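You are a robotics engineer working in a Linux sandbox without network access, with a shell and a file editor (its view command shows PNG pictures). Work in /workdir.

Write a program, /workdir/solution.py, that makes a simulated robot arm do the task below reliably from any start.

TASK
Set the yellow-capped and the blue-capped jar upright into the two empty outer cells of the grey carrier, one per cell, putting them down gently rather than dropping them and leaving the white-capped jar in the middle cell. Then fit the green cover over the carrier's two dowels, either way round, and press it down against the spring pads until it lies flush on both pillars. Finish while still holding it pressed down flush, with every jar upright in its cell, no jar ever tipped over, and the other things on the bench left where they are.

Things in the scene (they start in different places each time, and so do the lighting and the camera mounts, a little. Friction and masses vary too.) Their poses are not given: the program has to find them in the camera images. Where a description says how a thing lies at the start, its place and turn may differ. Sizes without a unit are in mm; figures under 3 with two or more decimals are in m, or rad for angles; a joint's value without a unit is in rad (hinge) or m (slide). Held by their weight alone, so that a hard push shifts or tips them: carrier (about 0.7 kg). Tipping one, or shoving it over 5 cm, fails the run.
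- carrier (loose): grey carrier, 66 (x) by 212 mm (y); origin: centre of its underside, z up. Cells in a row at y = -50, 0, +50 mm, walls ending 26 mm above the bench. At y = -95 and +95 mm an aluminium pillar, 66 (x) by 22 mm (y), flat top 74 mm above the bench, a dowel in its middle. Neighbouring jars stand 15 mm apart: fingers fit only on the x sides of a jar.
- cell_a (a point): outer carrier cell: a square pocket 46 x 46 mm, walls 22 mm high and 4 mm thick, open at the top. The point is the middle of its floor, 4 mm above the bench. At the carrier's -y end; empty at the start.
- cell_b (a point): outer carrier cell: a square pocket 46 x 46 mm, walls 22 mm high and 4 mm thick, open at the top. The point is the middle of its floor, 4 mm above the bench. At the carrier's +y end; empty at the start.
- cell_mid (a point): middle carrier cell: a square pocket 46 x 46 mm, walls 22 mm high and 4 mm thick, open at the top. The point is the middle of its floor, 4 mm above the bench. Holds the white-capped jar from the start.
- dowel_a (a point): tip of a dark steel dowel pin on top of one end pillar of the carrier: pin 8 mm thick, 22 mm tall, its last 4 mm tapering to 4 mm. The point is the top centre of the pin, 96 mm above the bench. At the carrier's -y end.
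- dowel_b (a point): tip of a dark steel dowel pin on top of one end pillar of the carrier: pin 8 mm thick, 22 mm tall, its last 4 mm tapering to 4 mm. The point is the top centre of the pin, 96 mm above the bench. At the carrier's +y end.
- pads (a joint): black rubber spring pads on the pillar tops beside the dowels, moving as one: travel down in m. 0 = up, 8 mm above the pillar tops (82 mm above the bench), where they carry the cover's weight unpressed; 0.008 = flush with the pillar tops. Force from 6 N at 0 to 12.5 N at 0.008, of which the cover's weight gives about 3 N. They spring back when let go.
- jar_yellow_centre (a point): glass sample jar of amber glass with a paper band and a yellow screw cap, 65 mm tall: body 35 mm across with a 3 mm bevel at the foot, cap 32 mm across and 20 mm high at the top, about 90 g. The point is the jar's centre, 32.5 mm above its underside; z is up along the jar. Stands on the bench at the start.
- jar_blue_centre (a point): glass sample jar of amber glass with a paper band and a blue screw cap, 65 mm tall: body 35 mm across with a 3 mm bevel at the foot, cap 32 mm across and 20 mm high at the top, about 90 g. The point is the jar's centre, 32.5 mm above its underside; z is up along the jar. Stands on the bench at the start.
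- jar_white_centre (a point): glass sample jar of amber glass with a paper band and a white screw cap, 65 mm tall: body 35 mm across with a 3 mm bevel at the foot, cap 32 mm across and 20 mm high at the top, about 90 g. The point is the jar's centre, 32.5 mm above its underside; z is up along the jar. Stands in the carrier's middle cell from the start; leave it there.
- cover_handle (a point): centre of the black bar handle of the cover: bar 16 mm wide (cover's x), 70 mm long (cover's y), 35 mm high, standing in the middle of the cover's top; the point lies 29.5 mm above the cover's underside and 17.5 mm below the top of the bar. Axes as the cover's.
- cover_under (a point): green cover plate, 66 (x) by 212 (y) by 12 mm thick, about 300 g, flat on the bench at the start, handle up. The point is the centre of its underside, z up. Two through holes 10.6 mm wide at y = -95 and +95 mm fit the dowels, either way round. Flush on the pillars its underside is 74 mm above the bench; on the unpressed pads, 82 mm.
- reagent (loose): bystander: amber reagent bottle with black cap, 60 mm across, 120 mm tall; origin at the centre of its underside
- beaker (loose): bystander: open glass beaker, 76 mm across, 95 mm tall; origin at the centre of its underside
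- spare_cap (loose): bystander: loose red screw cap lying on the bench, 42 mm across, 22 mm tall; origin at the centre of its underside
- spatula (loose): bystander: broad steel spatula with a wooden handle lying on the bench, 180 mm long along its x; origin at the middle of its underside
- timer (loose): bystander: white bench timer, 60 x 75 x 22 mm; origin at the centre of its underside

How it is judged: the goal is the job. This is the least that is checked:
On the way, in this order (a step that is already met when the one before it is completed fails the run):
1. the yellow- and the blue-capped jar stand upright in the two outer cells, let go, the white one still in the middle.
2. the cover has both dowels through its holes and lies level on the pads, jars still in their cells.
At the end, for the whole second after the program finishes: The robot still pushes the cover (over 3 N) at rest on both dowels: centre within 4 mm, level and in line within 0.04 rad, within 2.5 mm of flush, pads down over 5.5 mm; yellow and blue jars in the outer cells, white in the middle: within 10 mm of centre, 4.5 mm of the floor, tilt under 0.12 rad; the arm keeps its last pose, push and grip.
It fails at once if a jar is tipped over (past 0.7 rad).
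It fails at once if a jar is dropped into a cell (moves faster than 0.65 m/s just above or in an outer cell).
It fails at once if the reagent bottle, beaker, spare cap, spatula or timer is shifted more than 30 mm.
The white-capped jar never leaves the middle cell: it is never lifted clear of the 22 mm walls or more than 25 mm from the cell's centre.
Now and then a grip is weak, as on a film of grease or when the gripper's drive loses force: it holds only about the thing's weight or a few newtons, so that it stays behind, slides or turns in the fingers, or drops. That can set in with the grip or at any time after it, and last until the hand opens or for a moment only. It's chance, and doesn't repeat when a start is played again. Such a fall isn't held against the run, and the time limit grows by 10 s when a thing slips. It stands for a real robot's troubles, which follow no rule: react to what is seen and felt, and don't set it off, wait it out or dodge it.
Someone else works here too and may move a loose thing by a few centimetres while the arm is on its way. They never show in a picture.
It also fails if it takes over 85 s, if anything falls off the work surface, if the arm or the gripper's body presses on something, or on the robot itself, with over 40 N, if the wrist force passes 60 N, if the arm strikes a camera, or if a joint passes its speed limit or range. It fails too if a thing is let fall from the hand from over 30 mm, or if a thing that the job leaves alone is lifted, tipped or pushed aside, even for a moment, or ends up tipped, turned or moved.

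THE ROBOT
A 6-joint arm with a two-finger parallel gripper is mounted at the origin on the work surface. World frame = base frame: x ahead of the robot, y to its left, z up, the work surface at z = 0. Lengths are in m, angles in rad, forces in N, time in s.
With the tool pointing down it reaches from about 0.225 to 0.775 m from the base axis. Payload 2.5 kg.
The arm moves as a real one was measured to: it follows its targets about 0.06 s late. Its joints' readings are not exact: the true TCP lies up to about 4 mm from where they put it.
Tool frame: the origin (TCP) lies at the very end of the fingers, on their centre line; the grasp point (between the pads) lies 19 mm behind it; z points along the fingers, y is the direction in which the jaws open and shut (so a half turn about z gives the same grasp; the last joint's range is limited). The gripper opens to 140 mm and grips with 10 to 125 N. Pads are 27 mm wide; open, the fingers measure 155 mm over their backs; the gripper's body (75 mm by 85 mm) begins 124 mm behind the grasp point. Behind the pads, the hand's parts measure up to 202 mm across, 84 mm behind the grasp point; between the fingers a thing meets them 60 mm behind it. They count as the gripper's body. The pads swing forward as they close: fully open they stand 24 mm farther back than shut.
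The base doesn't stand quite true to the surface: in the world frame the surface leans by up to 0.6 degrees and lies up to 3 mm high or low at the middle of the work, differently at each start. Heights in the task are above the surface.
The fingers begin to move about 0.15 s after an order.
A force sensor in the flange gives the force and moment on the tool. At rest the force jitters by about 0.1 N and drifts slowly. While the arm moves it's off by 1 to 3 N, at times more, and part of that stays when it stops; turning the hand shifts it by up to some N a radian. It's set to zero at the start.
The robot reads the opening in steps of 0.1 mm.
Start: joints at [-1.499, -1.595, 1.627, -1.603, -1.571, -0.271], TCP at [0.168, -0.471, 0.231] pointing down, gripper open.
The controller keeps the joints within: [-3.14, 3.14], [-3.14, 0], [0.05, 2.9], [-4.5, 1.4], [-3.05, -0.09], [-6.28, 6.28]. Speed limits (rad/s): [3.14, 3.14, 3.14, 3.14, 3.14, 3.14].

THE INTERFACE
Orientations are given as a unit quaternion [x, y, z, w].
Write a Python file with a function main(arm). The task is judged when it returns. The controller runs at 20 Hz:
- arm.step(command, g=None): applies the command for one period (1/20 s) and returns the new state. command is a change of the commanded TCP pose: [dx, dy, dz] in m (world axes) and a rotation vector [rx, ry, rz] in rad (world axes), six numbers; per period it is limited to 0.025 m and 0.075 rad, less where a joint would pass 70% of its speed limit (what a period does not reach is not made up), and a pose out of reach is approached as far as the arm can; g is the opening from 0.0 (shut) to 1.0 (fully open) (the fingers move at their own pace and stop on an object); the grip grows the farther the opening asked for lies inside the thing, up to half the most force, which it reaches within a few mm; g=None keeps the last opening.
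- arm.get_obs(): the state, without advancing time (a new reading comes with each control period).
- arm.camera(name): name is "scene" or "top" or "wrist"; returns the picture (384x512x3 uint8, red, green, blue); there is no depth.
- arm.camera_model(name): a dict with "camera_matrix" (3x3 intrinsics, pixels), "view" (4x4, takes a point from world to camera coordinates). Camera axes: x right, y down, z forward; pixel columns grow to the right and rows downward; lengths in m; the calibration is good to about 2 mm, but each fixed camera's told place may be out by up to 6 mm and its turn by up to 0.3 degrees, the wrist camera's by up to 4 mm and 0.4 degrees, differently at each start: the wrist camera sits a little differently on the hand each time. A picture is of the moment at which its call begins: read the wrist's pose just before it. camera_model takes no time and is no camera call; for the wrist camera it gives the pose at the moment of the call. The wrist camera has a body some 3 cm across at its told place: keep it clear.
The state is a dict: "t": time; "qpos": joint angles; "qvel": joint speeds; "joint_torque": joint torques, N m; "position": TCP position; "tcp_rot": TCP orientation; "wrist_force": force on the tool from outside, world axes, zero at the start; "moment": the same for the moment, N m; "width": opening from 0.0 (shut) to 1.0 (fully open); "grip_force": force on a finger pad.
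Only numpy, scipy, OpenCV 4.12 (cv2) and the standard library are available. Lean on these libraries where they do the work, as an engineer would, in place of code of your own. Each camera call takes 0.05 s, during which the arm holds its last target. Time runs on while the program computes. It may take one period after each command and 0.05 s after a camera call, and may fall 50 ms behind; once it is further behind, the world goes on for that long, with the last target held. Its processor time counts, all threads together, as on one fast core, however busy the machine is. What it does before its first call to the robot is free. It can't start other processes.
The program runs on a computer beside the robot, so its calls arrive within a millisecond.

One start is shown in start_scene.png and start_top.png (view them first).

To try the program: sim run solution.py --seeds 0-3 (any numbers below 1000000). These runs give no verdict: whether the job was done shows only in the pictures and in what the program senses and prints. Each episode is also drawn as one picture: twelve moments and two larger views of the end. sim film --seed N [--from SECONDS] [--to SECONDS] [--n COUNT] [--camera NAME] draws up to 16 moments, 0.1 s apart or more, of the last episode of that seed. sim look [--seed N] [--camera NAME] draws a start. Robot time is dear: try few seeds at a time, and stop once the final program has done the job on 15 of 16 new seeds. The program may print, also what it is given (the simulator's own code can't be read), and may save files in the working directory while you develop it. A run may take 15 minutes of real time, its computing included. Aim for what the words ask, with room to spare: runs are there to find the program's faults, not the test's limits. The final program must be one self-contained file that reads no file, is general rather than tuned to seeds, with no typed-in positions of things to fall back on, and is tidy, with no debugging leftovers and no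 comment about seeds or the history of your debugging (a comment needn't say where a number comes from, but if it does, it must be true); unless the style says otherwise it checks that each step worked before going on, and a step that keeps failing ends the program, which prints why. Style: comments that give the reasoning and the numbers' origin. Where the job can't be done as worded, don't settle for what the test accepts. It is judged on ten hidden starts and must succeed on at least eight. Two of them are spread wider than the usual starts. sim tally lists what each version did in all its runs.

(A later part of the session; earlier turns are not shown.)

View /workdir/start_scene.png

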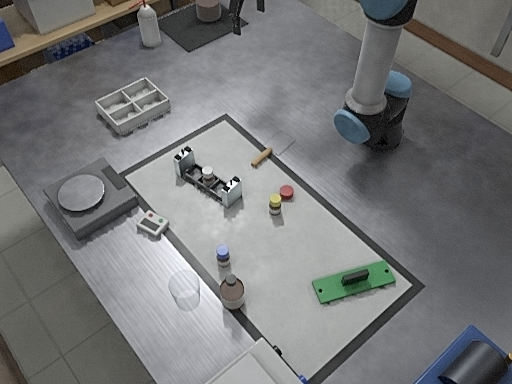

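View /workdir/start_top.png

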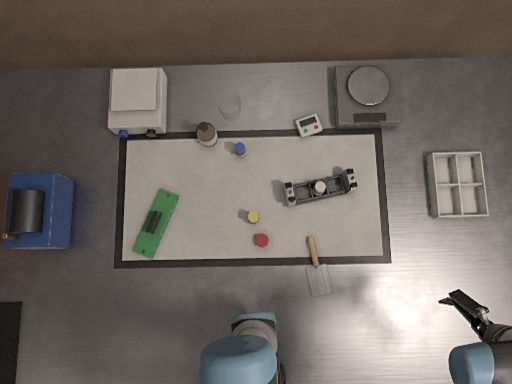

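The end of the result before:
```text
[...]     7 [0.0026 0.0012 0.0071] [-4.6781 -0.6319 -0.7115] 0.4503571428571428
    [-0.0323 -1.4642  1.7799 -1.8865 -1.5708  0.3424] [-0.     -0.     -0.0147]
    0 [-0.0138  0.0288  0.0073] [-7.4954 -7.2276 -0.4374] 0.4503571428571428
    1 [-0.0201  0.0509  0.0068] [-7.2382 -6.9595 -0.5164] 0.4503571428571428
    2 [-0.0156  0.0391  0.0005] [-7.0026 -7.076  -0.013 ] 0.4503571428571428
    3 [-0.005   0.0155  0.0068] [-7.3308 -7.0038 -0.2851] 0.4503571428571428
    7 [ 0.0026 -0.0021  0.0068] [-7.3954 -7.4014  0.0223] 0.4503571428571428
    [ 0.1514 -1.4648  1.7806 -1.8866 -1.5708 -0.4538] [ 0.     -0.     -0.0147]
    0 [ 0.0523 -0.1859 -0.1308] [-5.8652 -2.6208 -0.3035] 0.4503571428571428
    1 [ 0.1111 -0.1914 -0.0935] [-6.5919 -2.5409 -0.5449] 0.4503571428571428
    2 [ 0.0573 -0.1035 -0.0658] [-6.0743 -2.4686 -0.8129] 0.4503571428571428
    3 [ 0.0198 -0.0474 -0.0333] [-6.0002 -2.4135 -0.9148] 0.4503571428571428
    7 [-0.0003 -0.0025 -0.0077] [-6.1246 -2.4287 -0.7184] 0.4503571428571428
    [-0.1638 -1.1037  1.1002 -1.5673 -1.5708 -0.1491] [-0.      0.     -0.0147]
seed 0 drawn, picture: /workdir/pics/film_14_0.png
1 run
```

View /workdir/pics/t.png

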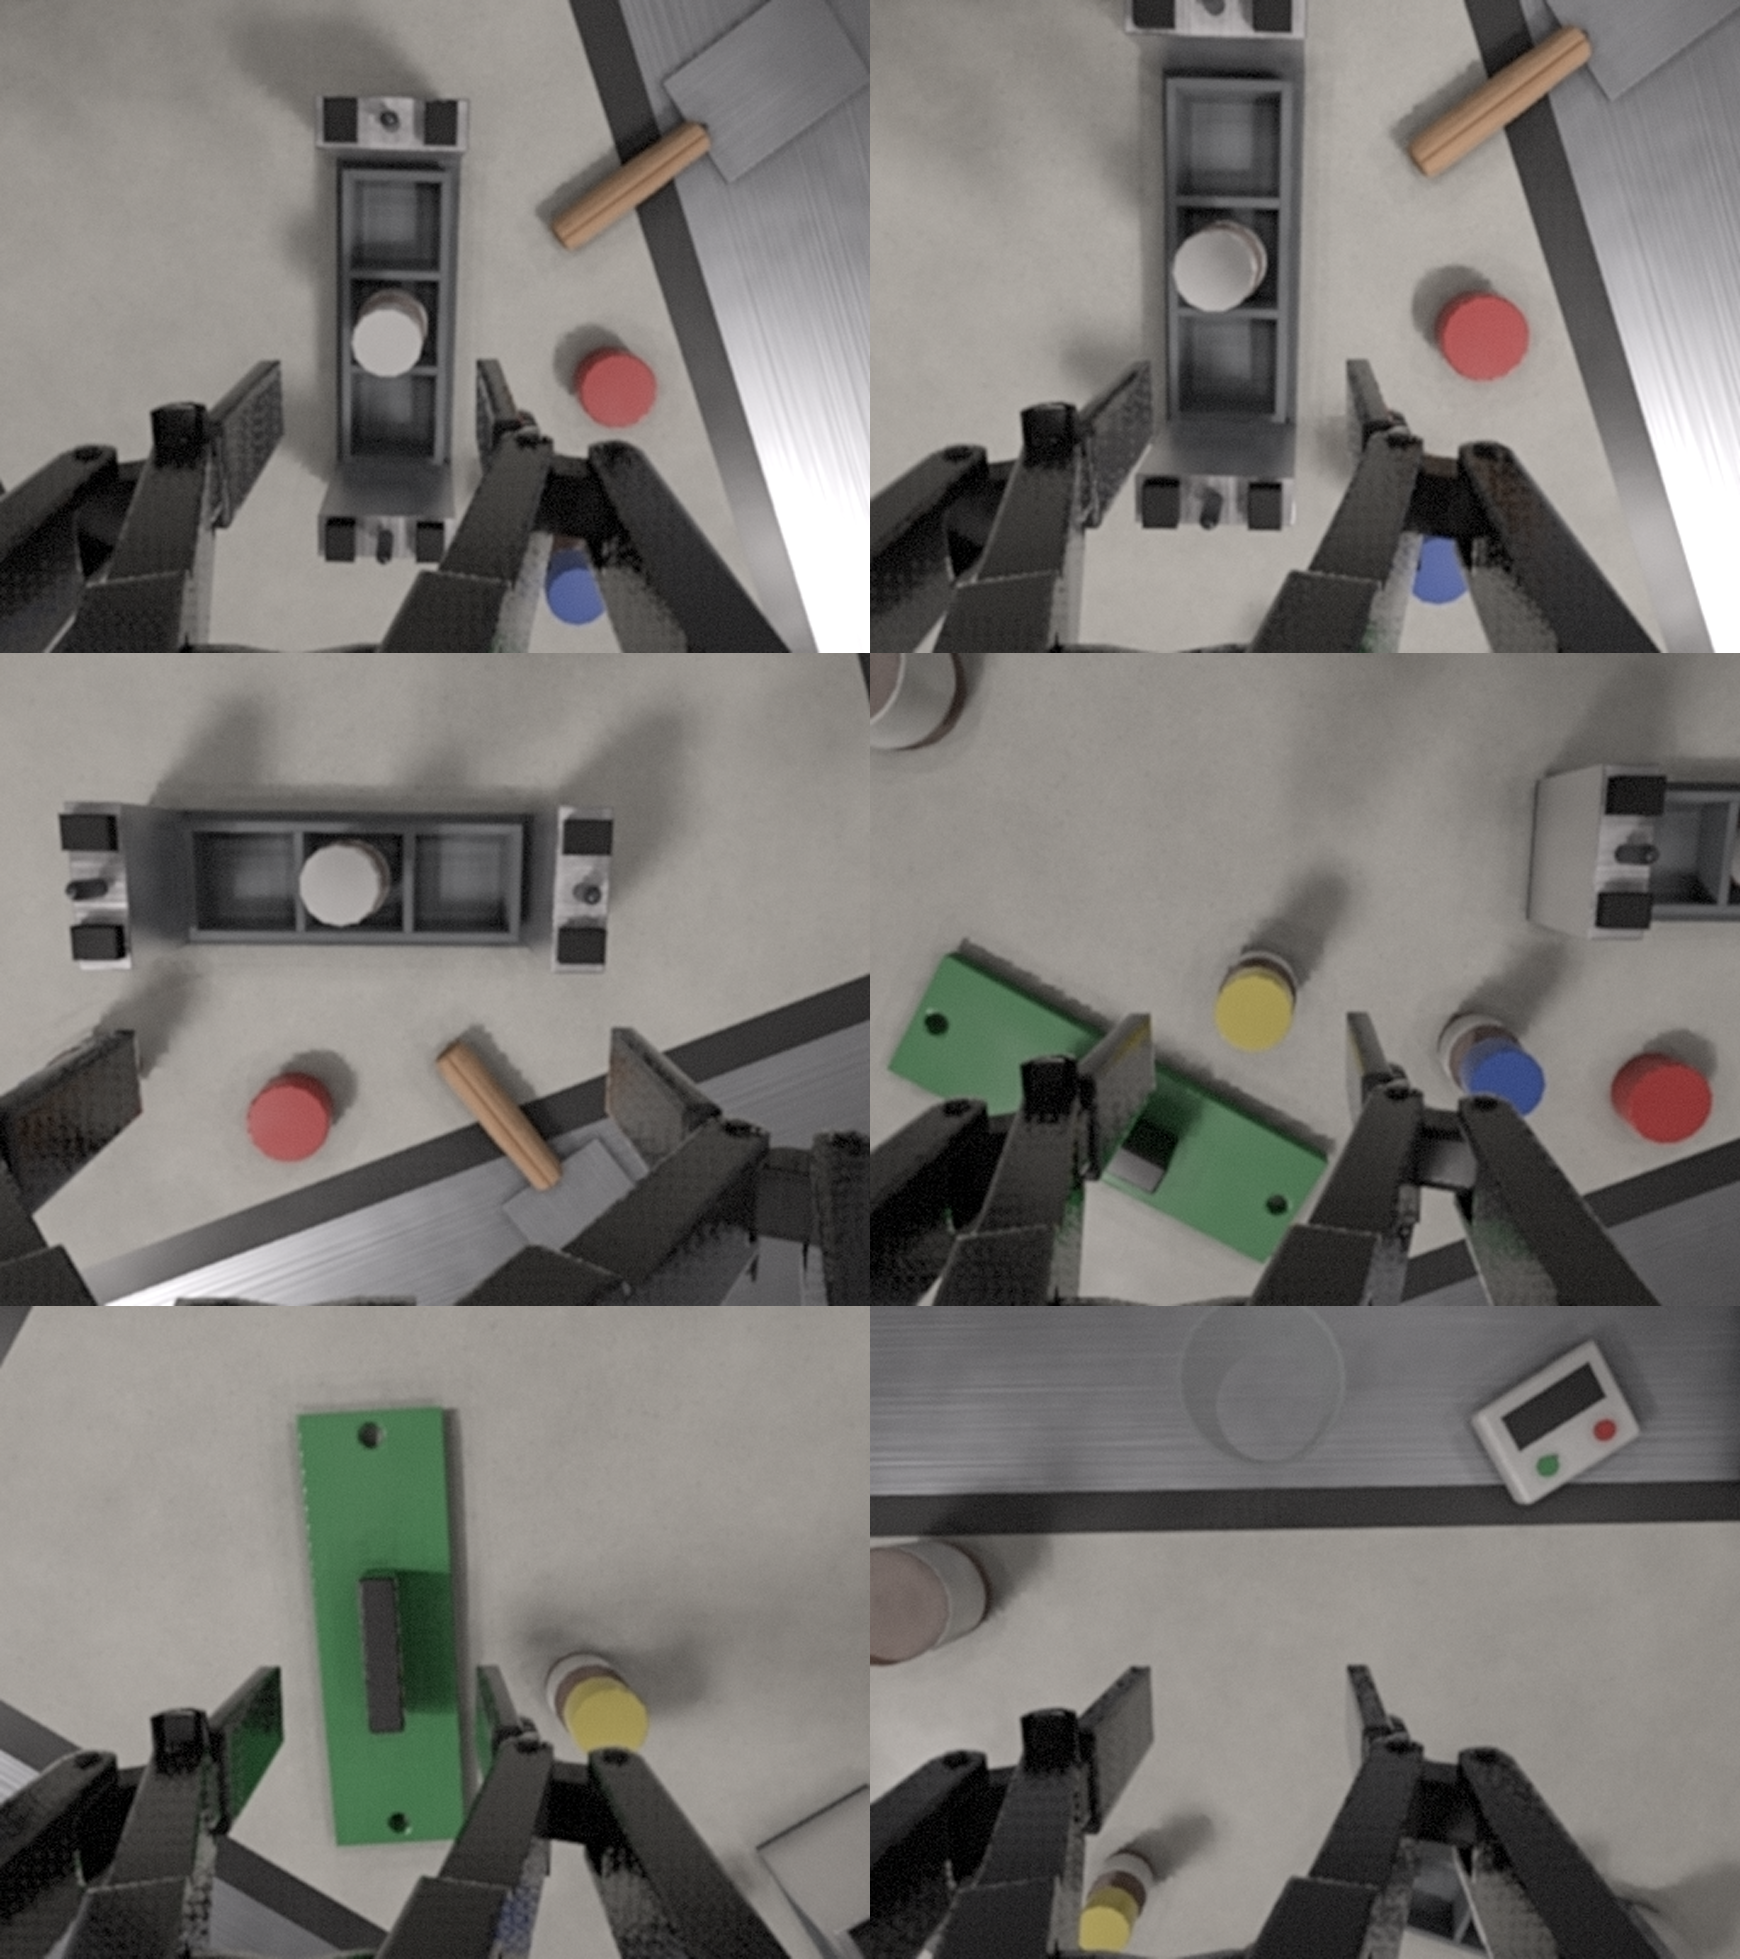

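```bash
cd /workdir; cat > rect.py <<'E'
import pickle,cv2,numpy as np
L=pickle.load(open('d/w0.pkl','rb'))
def rect(im,m,c,yaw,z,w,h,s):
    P=m['camera_matrix']@m['view'][:3]
    cs,sn=np.cos(yaw),np.sin(yaw)
    A=np.array([[cs*s,sn*s,c[0]-(cs*w+sn*h)*s/2],[sn*s,-cs*s,c[1]-(sn*w-cs*h)*s/2],[0,0,z],[0,0,1]])
    return cv2.warpPerspective(im[...,::-1],P@A,(w,h),flags=cv2.INTER_CUBIC|cv2.WARP_INVERSE_MAP)
T=[rect(*L[i]['wrist'],[.492,-.124],1.21,z,1300,500,.0002) for i,z in((0,.082),(2,.082),(2,.026))]
cv2.imwrite('pics/t.png',np.vstack(T))
import glob,os
fs=sorted(glob.glob('d/s_*'),key=os.path.getmtime)
T=[rect(*pickle.load(open(f,'rb'))['top'],[.57,0],-np.pi/2,.05,600,400,.0015) for f in fs]
cv2.imwrite('pics/s.png',np.vstack([np.hstack(T[i:i+3]) for i in range(0,12,3)]))
E
python3 rect.py
```

View /workdir/pics/t.png

View /workdir/pics/s.png

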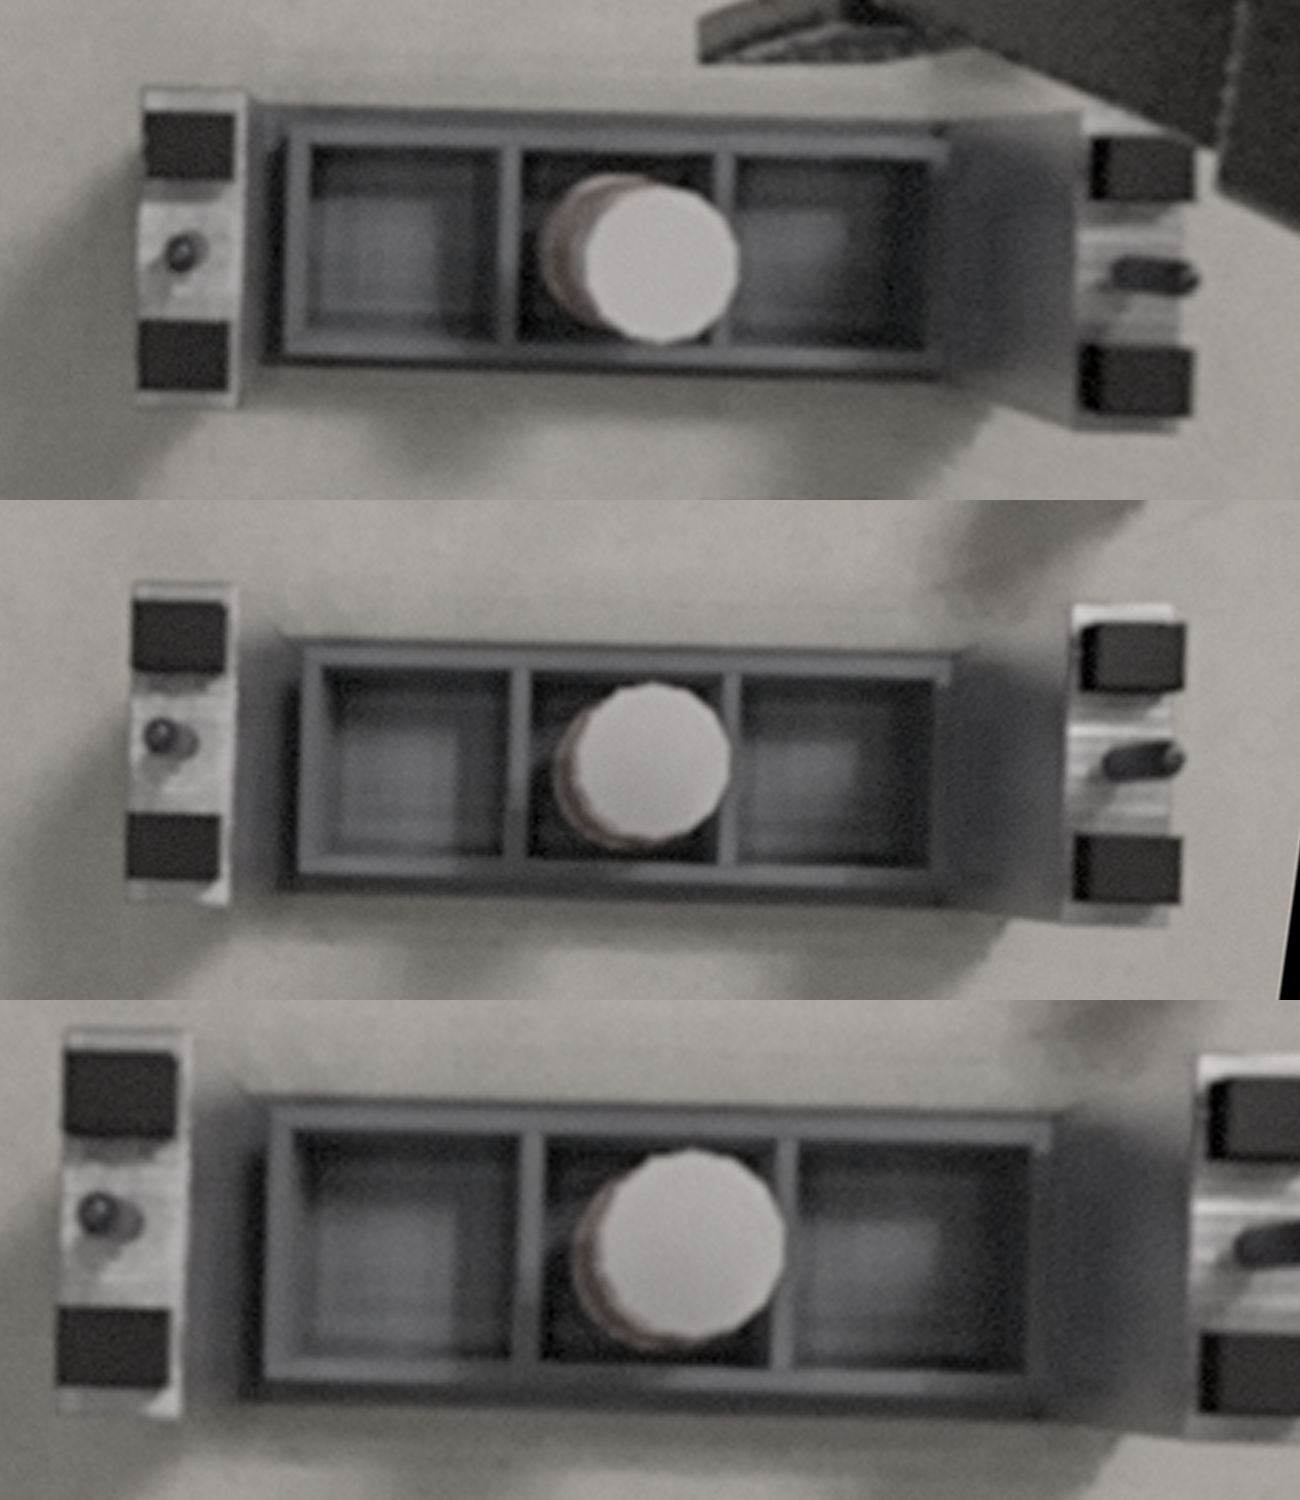

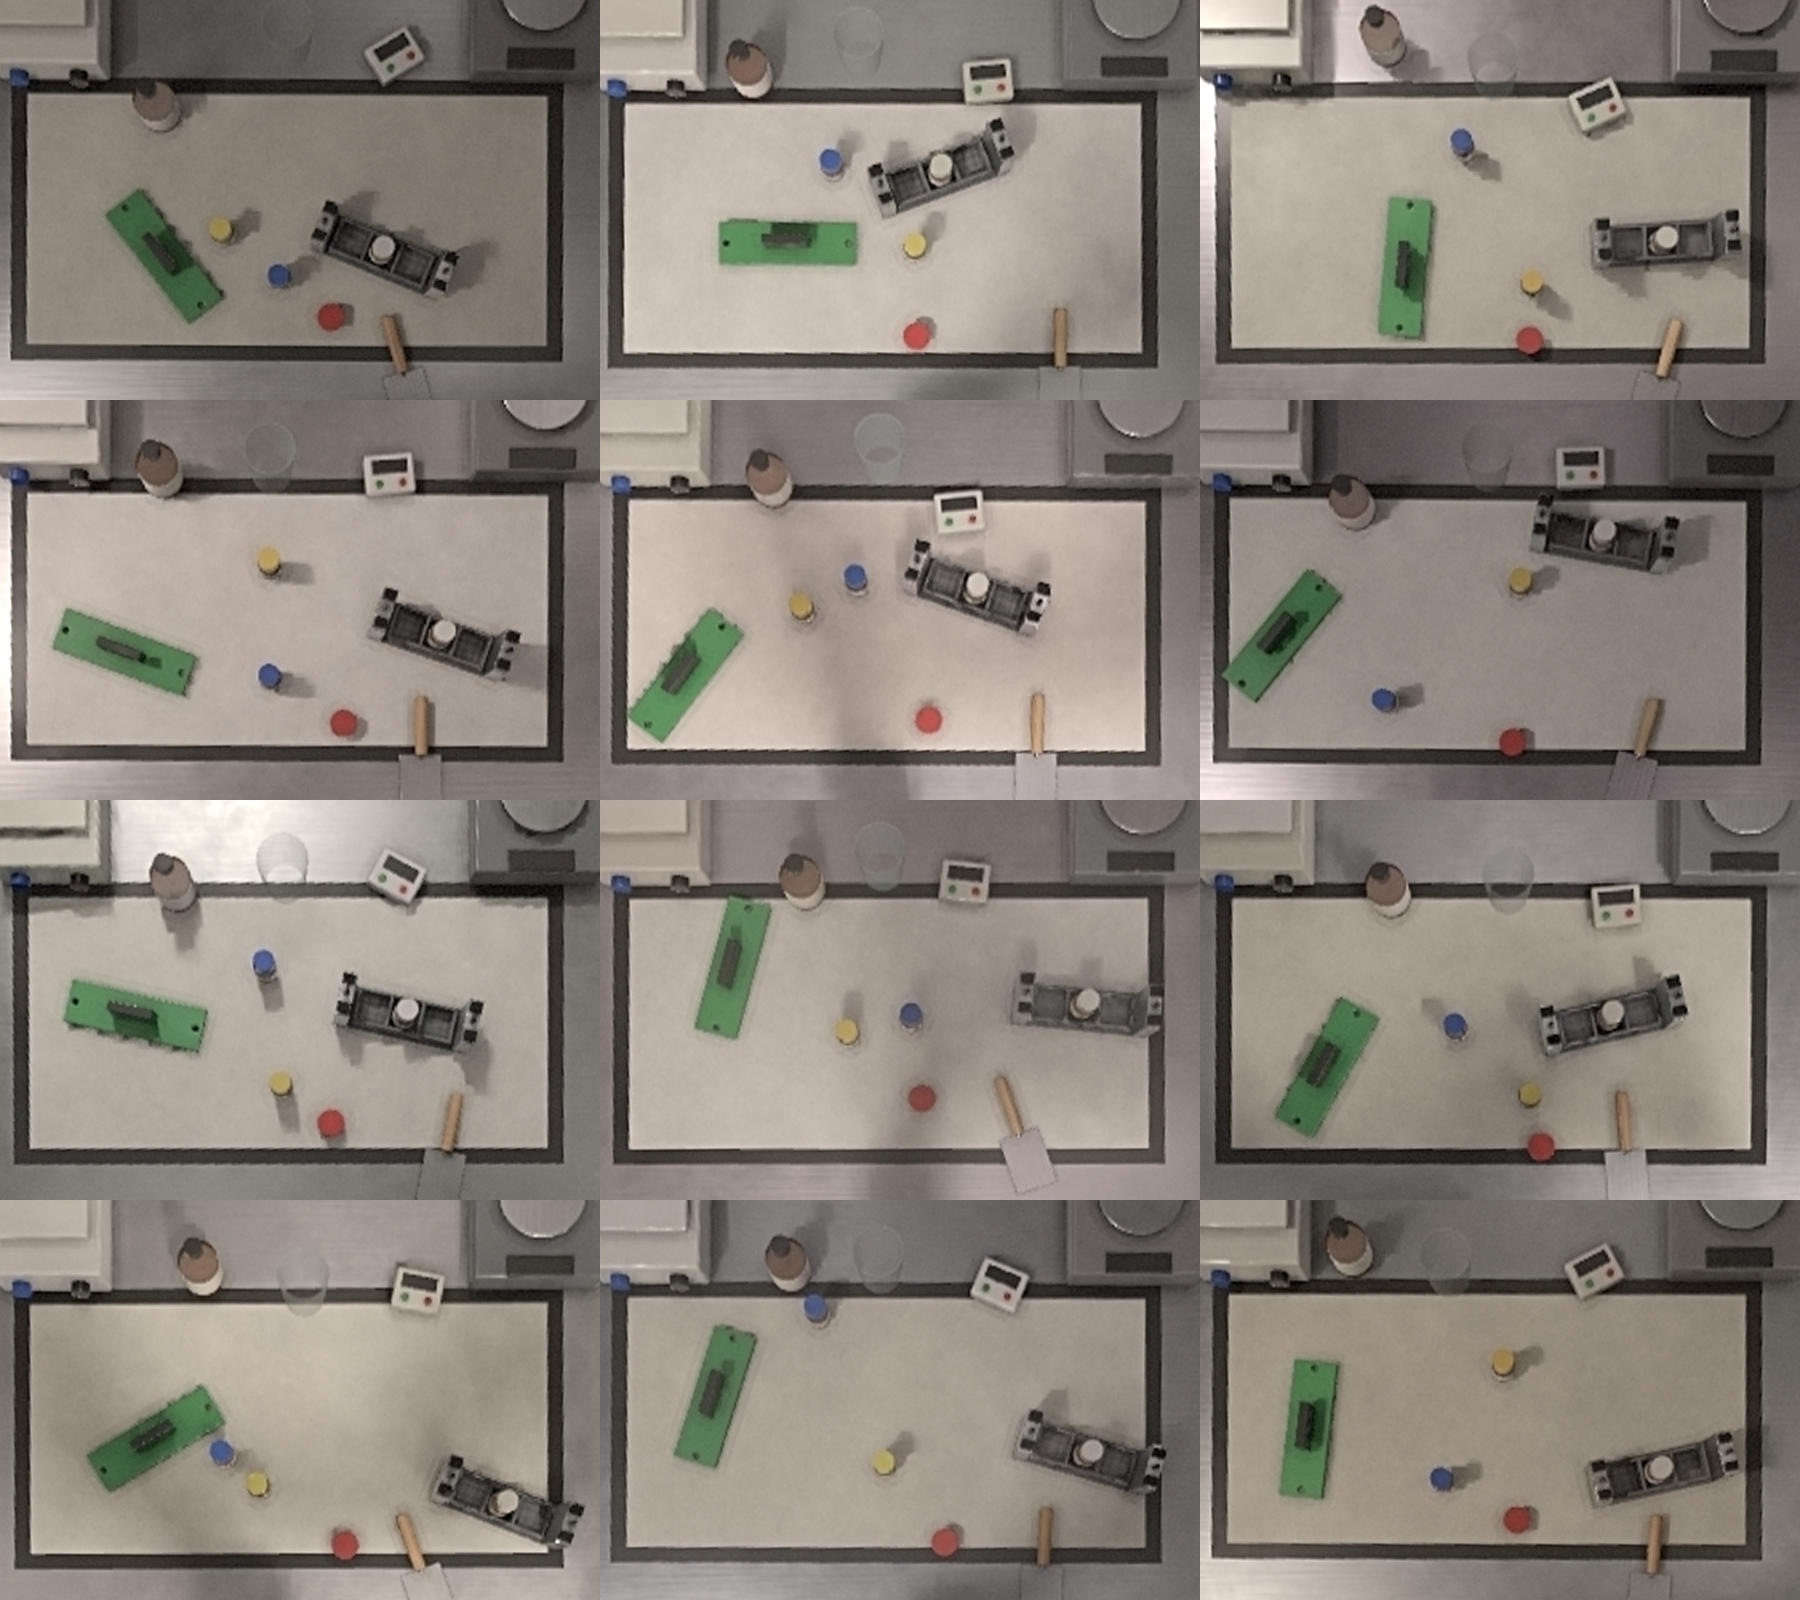

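```bash
cd /workdir; cat > vis.py <<'E'
import cv2
import numpy as np
from scipy.ndimage import map_coordinates
from scipy.optimize import least_squares
from scipy.spatial.transform import Rotation

MM = 1e-3

# ---------------------------------------------------------------- geometry
# Sizes come from the task sheet unless noted. A thing's pose is the array
# (x, y, z, yaw) of the centre of its underside. For the carrier and the cover
# the local x axis used here is the LONG one, so that a hand of the same yaw
# has its jaws across the thing.
JAR_H, JAR_R, CAP_R = 65 * MM, 17.5 * MM, 16 * MM
CELL_PITCH, CELL_HALF, WALL_T = 50 * MM, 23 * MM, 4 * MM
FLOOR_Z, WALL_Z, PILLAR_Z, PAD_Z, DOWEL_Z = 4 * MM, 26 * MM, 74 * MM, 82 * MM, 96 * MM
DOWEL_X, HALF_LEN, HALF_WID = 95 * MM, 106 * MM, 33 * MM
PLATE_T, HOLE_R, HANDLE_W = 12 * MM, 5.3 * MM, 16 * MM
PAD_Y, PAD_HALF = 21 * MM, (9 * MM, 7 * MM)   # measured in wrist pictures
STROKE = 140 * MM


def rot_z(yaw):
    c, s = np.cos(yaw), np.sin(yaw)
    return np.array([[c, -s, 0], [s, c, 0], [0, 0, 1]])


def place(pose, points):
    """Points of a thing's own frame -> world."""
    return np.asarray(points) @ rot_z(pose[3]).T + pose[:3]


def local(pose, points):
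    """World points -> a thing's own frame."""
    return (np.asarray(points) - pose[:3]) @ rot_z(pose[3])


def wrap(angle, period=2 * np.pi):
    return (angle + period / 2) % period - period / 2


def ring(radius, z, n=24):
    a = np.arange(n) * 2 * np.pi / n
    return np.c_[radius * np.cos(a), radius * np.sin(a), np.full(n, z)]


def grid(xs, ys, zs):
    return np.stack(np.meshgrid(xs, ys, zs, indexing="ij"), -1).reshape(-1, 3)


# ------------------------------------------------------------------ pictures
class View:
    """A picture with its camera, and a mask of what the hand does not hide."""

    def __init__(self, image, model, shift=(0, 0, 0)):
        self.rgb = image.astype(np.float32)
        self.grey = self.rgb.mean(axis=2)
        rot = model["view"][:3, :3]
        self.eye = shift - rot.T @ model["view"][:3, 3]
        self.proj = model["camera_matrix"] @ rot
        self.free = np.zeros(image.shape[:2], np.uint8)
        self.free[3:-3, 3:-3] = 1

    def pixel(self, points):
        h = (points - self.eye) @ self.proj.T
        return h[..., :2] / h[..., 2:]

    def on_plane(self, uv, z):
        uv = np.asarray(uv, float)
        ray = np.concatenate([uv, np.ones_like(uv[..., :1])], -1) @ np.linalg.inv(self.proj).T
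        return self.eye + ray * (z - self.eye[2]) / ray[..., 2:]

    def hide(self, points):
        """Mask out the outline of a convex body given by its corners."""
        hull = cv2.convexHull(np.round(self.pixel(points)).astype(np.int32))
        cv2.fillConvexPoly(self.free, hull, 0)

    def sample(self, image, uv):
        """Bilinear samples at a 2-d array of pixel positions; 0 outside."""
        return cv2.remap(image, uv.astype(np.float32), None, cv2.INTER_LINEAR)

    def tint(self, colour):
        """How strongly each pixel has the colour: about 0 for greys, 0.3 or more for the paint."""
        r, g, b = cv2.split(cv2.GaussianBlur(self.rgb, (0, 0), 0.7))
        excess = {"yellow": np.minimum(r, g) - b - np.abs(r - g),
                  "blue": b - np.maximum(r, g),
                  "green": g - np.maximum(r, b),
                  "red": r - np.maximum(g, b)}[colour]
        return excess / (cv2.max(cv2.max(r, g), b) + 15)


def search(view, image, model, pose, reach, step, turns):
    """Best pose on a grid round `pose`, by correlating the picture with a model.

    The model is rows of (x, y, z, expected value). Normalised correlation makes
    the score independent of the lighting. Returns the pose and its score.
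    """
    offsets = np.arange(-reach, reach + step / 2, step)
    shifts = grid(offsets, offsets, [0.0])
    moved = (shifts @ view.proj.T).astype(np.float32)
    want = model[:, 3].astype(np.float32)
    free = view.free.astype(np.float32)
    best = (pose, -1.0)
    for turn in turns:
        trial = pose + [0, 0, 0, turn]
        h = ((place(trial, model[:, :3]) - view.eye) @ view.proj.T).astype(np.float32)
        depth = moved[:, None, 2] + h[:, 2]
        uv = np.dstack([(moved[:, None, k] + h[:, k]) / depth for k in (0, 1)])
        seen, value = view.sample(free, uv), view.sample(image, uv)
        n = seen.sum(1) + 1e-3
        sv, sw = (seen * value).sum(1), seen @ want
        cov = (seen * value) @ want - sv * sw / n
        var = ((seen * value * value).sum(1) - sv * sv / n) * (seen @ want ** 2 - sw * sw / n)
        # A pose of which little is in view must not win by a chance match.
        score = cov / np.sqrt(np.maximum(var, 1e-6)) * np.minimum(1, n / (0.4 * len(want)))
        i = score.argmax()
        if score[i] > best[1]:
            best = (trial + np.r_[shifts[i], 0], float(score[i]))
    return best


def edge(start, end, normal, spacing=2 * MM):
    """Rows of (point, normal) along a straight edge; the picture brightens along the normal."""
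    n = max(2, int(np.linalg.norm(np.subtract(end, start)) / spacing))
    return np.c_[np.linspace(start, end, n), np.tile(normal, (n, 1))]


def round_edge(centre, radius, sign, n):
    circle = ring(1.0, 0.0, n)
    return np.c_[centre + radius * circle, sign * circle]


def find_edges(view, image, edges, pose, reach, contrast):
    """Look across each model edge for the steepest rise, to a fraction of a pixel.

    Returns the model points that found one, where they found it, and the
    edge's normal in the picture.
    """
    points, normals = edges[:, :3], edges[:, 3:]
    uv = view.pixel(place(pose, points))
    along = view.pixel(place(pose, points + MM * np.cross(normals, [0, 0, 1]))) - uv
    across = view.pixel(place(pose, points + MM * normals)) - uv
    along /= np.linalg.norm(along, axis=1, keepdims=True)
    across -= along * (across * along).sum(1, keepdims=True)
    across /= np.linalg.norm(across, axis=1, keepdims=True)
    steps = np.arange(-reach - 1.5, reach + 1.6, 0.5)
    line = uv[:, None] + steps[:, None] * across[:, None]
    profile = sum(view.sample(image, line + k * along[:, None]) for k in (-1, 0, 1)) / 3
    slope = profile[:, 4:] - profile[:, :-4]
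    rows, i = np.arange(len(uv)), slope[:, 1:-1].argmax(1) + 1
    a, b, c = slope[rows, i - 1], slope[rows, i], slope[rows, i + 1]
    good = (b > contrast) & (b >= a) & (b >= c) & (view.sample(view.free, line).min(1) > 0)
    offset = steps[i + 2] + 0.25 * (a - c) / np.minimum(a - 2 * b + c, -1e-9)
    return points[good], (uv + offset[:, None] * across)[good], across[good]


def fit_edges(view, image, edges, pose, contrast, z_spread, reaches=(5, 3, 2)):
    """Refine a pose until the model's edges lie on the picture's.

    The height comes from the thing's apparent size, held to the starting value
    with the standard deviation z_spread. Returns the pose and the number of
    edge points that agree with it to within a pixel.
    """
    start = pose
    for reach in reaches:
        points, uv, across = find_edges(view, image, edges, pose, reach, contrast)
        if len(points) < 8:
            return start, 0

        def misfit(p):
            return np.r_[((view.pixel(place(p, points)) - uv) * across).sum(1),
                         (p - start) / [0.05, 0.05, z_spread, 0.5]]

        fit = least_squares(misfit, pose, loss="cauchy", f_scale=0.2 * reach,
                            x_scale=[MM, MM, MM, 0.01], xtol=1e-5, ftol=1e-4, max_nfev=20)
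        pose = fit.x
    return pose, int((np.abs(fit.fun[:-4]) < 1).sum())


def carrier_shades():
    """Model of the carrier for search(): black pads, bright pillar tops, dark cells, light mat."""
    def shade(xs, ys, z, value):
        points = grid(np.array(xs) * MM, np.array(ys) * MM, [z])
        return np.c_[points, np.full(len(points), value)]

    ends = [-100, -95, -90, 90, 95, 100]
    return np.vstack([shade(ends, [-24, -18, 18, 24], PAD_Z, 0.0),
                      shade(ends, [-9, 9], PILLAR_Z, 0.8),
                      shade(range(-70, 71, 10), [-24, 24], WALL_Z, 0.3),
                      shade([-65, -50, -35, 35, 50, 65], [-19, 19], WALL_Z, 0.2),
                      shade([-7, 0, 7], [-7, 0, 7], FLOOR_Z + JAR_H, 1.0),
                      shade(range(-60, 61, 12), [-45, 45], 0.0, 0.8),
                      shade([-116, 116], [-22, -11, 0, 11, 22], PILLAR_Z, 0.8),
                      shade([-100, -90, 90, 100], [-42, 42], PILLAR_Z, 0.8)])


def carrier_edges(eye):
    """Outlines of the four pads and the rims of the cells, as seen from `eye` (carrier frame)."""
    edges = []
    for centre in grid([-DOWEL_X, DOWEL_X], [-PAD_Y, PAD_Y], [0.0]):
        for axis, sign in ((0, -1), (0, 1), (1, -1), (1, 1)):
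            normal, along = sign * np.eye(3)[axis], np.eye(3)[1 - axis]
            mid = centre + normal * PAD_HALF[axis]
            # Where a pad's black side shows, its outline is that side's lower edge.
            mid[2] = PILLAR_Z if (eye - mid) @ normal > 0 else PAD_Z
            half = along * (PAD_HALF[1 - axis] - 2.5 * MM)
            edges.append(edge(mid - half, mid + half, normal, 1.2 * MM))
    for x in (-CELL_PITCH, 0, CELL_PITCH):
        for axis, sign in ((0, -1), (0, 1), (1, -1), (1, 1)):
            normal, half = sign * np.eye(3)[axis], np.eye(3)[1 - axis] * (CELL_HALF - 4 * MM)
            mid = np.array([x, 0, WALL_Z]) + normal * CELL_HALF
            edges.append(edge(mid - half, mid + half, normal, 5 * MM))
    return np.vstack(edges)


def cover_edges(eye):
    """Outline of the cover's green, as seen from `eye` (cover frame); the normals point into it."""
    edges, half = [], (HALF_LEN, HALF_WID)
    for axis, sign in ((0, -1), (0, 1), (1, -1), (1, 1)):
        out, along = sign * np.eye(3)[axis], np.eye(3)[1 - axis] * (half[1 - axis] - 4 * MM)
        mid = out * half[axis]
        mid[2] = 0.0 if (eye - mid) @ out > 0 else PLATE_T
        edges.append(edge(mid - along, mid + along, -out, 2 * MM if axis == 0 else 4 * MM))
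    return np.vstack(edges)


def hide_hand(view, position, rotation, opening):
    """Mask the fingers and their linkages (boxes in the tool frame, sized from wrist pictures)."""
    half = opening / 2
    for side in (-1, 1):
        pad = grid([-0.016, 0.016], [half - 0.002, half + 0.011], [-0.07, 0.002 - 0.17 * max(0, opening - 0.05)])
        links = np.vstack([grid([-0.018, 0.018], [half, half + 0.048], [-0.055]),
                           grid([-0.024, 0.024], [0.008, 0.075], [-0.14])])
        for body in (pad, links):
            view.hide(position + rotation.apply(body * [1, side, 1]))
E
cat > t1.py <<'E'
from vis import *
import pickle,time,glob,os
np.set_printoptions(precision=4,suppress=True)
L=pickle.load(open('d/w0.pkl','rb'))
def wv(D):
    v=View(*D['wrist']);o=D['obs'];hide_hand(v,o['position'],Rotation.from_quat(o['tcp_rot']),o['width']*.14);return v
def draw(v,pts,s=2):
    im=v.rgb[...,::-1].copy(); im[v.free==0]+=[60,0,0]
    im=cv2.resize(im.clip(0,255).astype(np.uint8),None,fx=s,fy=s,interpolation=cv2.INTER_CUBIC)
    for u in v.pixel(pts): cv2.circle(im,tuple(np.round((u+.5)*s-.5).astype(int).tolist()),1,(0,0,255),-1)
    return im
if __name__=='__main__':
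  T=[]
  for D in L[:4]:
    v=wv(D);t=time.process_time()
    p,s=search(v,cv2.GaussianBlur(v.grey,(0,0),2),carrier_shades(),np.array([.5,-.10,0,1.3]),.048,.004,np.arange(-.3,.31,.05))
    t1=time.process_time()
    E=carrier_edges(local(p,v.eye))
    q,n=fit_edges(v,v.grey,E,p,6,.005); print(p,s,q,n,len(E),t1-t,time.process_time()-t1)
    T.append(draw(v,place(q,E[:,:3])))
  for D in L[3:5]:
    v=wv(D);p=np.array([.4914,.2106,0,.66]);E=cover_edges(local(p,v.eye))
    q,n=fit_edges(v,v.tint('green'),E,p,.04,.005,(16,8,3,2));print(q,n)
    T.append(draw(v,place(q,E[:,:3])))
  cv2.imwrite('pics/t.png',np.vstack([np.hstack(T[i:i+2]) for i in range(0,6,2)]))
E
python3 t1.py
```

View /workdir/pics/t.png

```text
[ 0.496 -0.124  0.     1.2  ] 0.9395668506622314 [ 0.4951 -0.1226  0.0043  1.1869] 134 220 0.018640790999999934 0.009757601999999865
[ 0.496 -0.124  0.     1.2  ] 0.8986892104148865 [ 0.4952 -0.1221  0.0029  1.1846] 113 220 0.016711528999999947 0.010149592000000096
[ 0.492 -0.124  0.     1.2  ] 0.9228538274765015 [ 0.4928 -0.1236  0.0042  1.1869] 186 220 0.014895058000000017 0.007326568000000089
[ 0.496 -0.12   0.     1.2  ] 0.9333394765853882 [ 0.4911 -0.1241 -0.0001  1.1817] 77 220 0.014863396999999834 0.008557930000000047
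[0.4862 0.2169 0.0033 0.669 ] 64
[0.4861 0.212  0.0098 0.6619] 106
```

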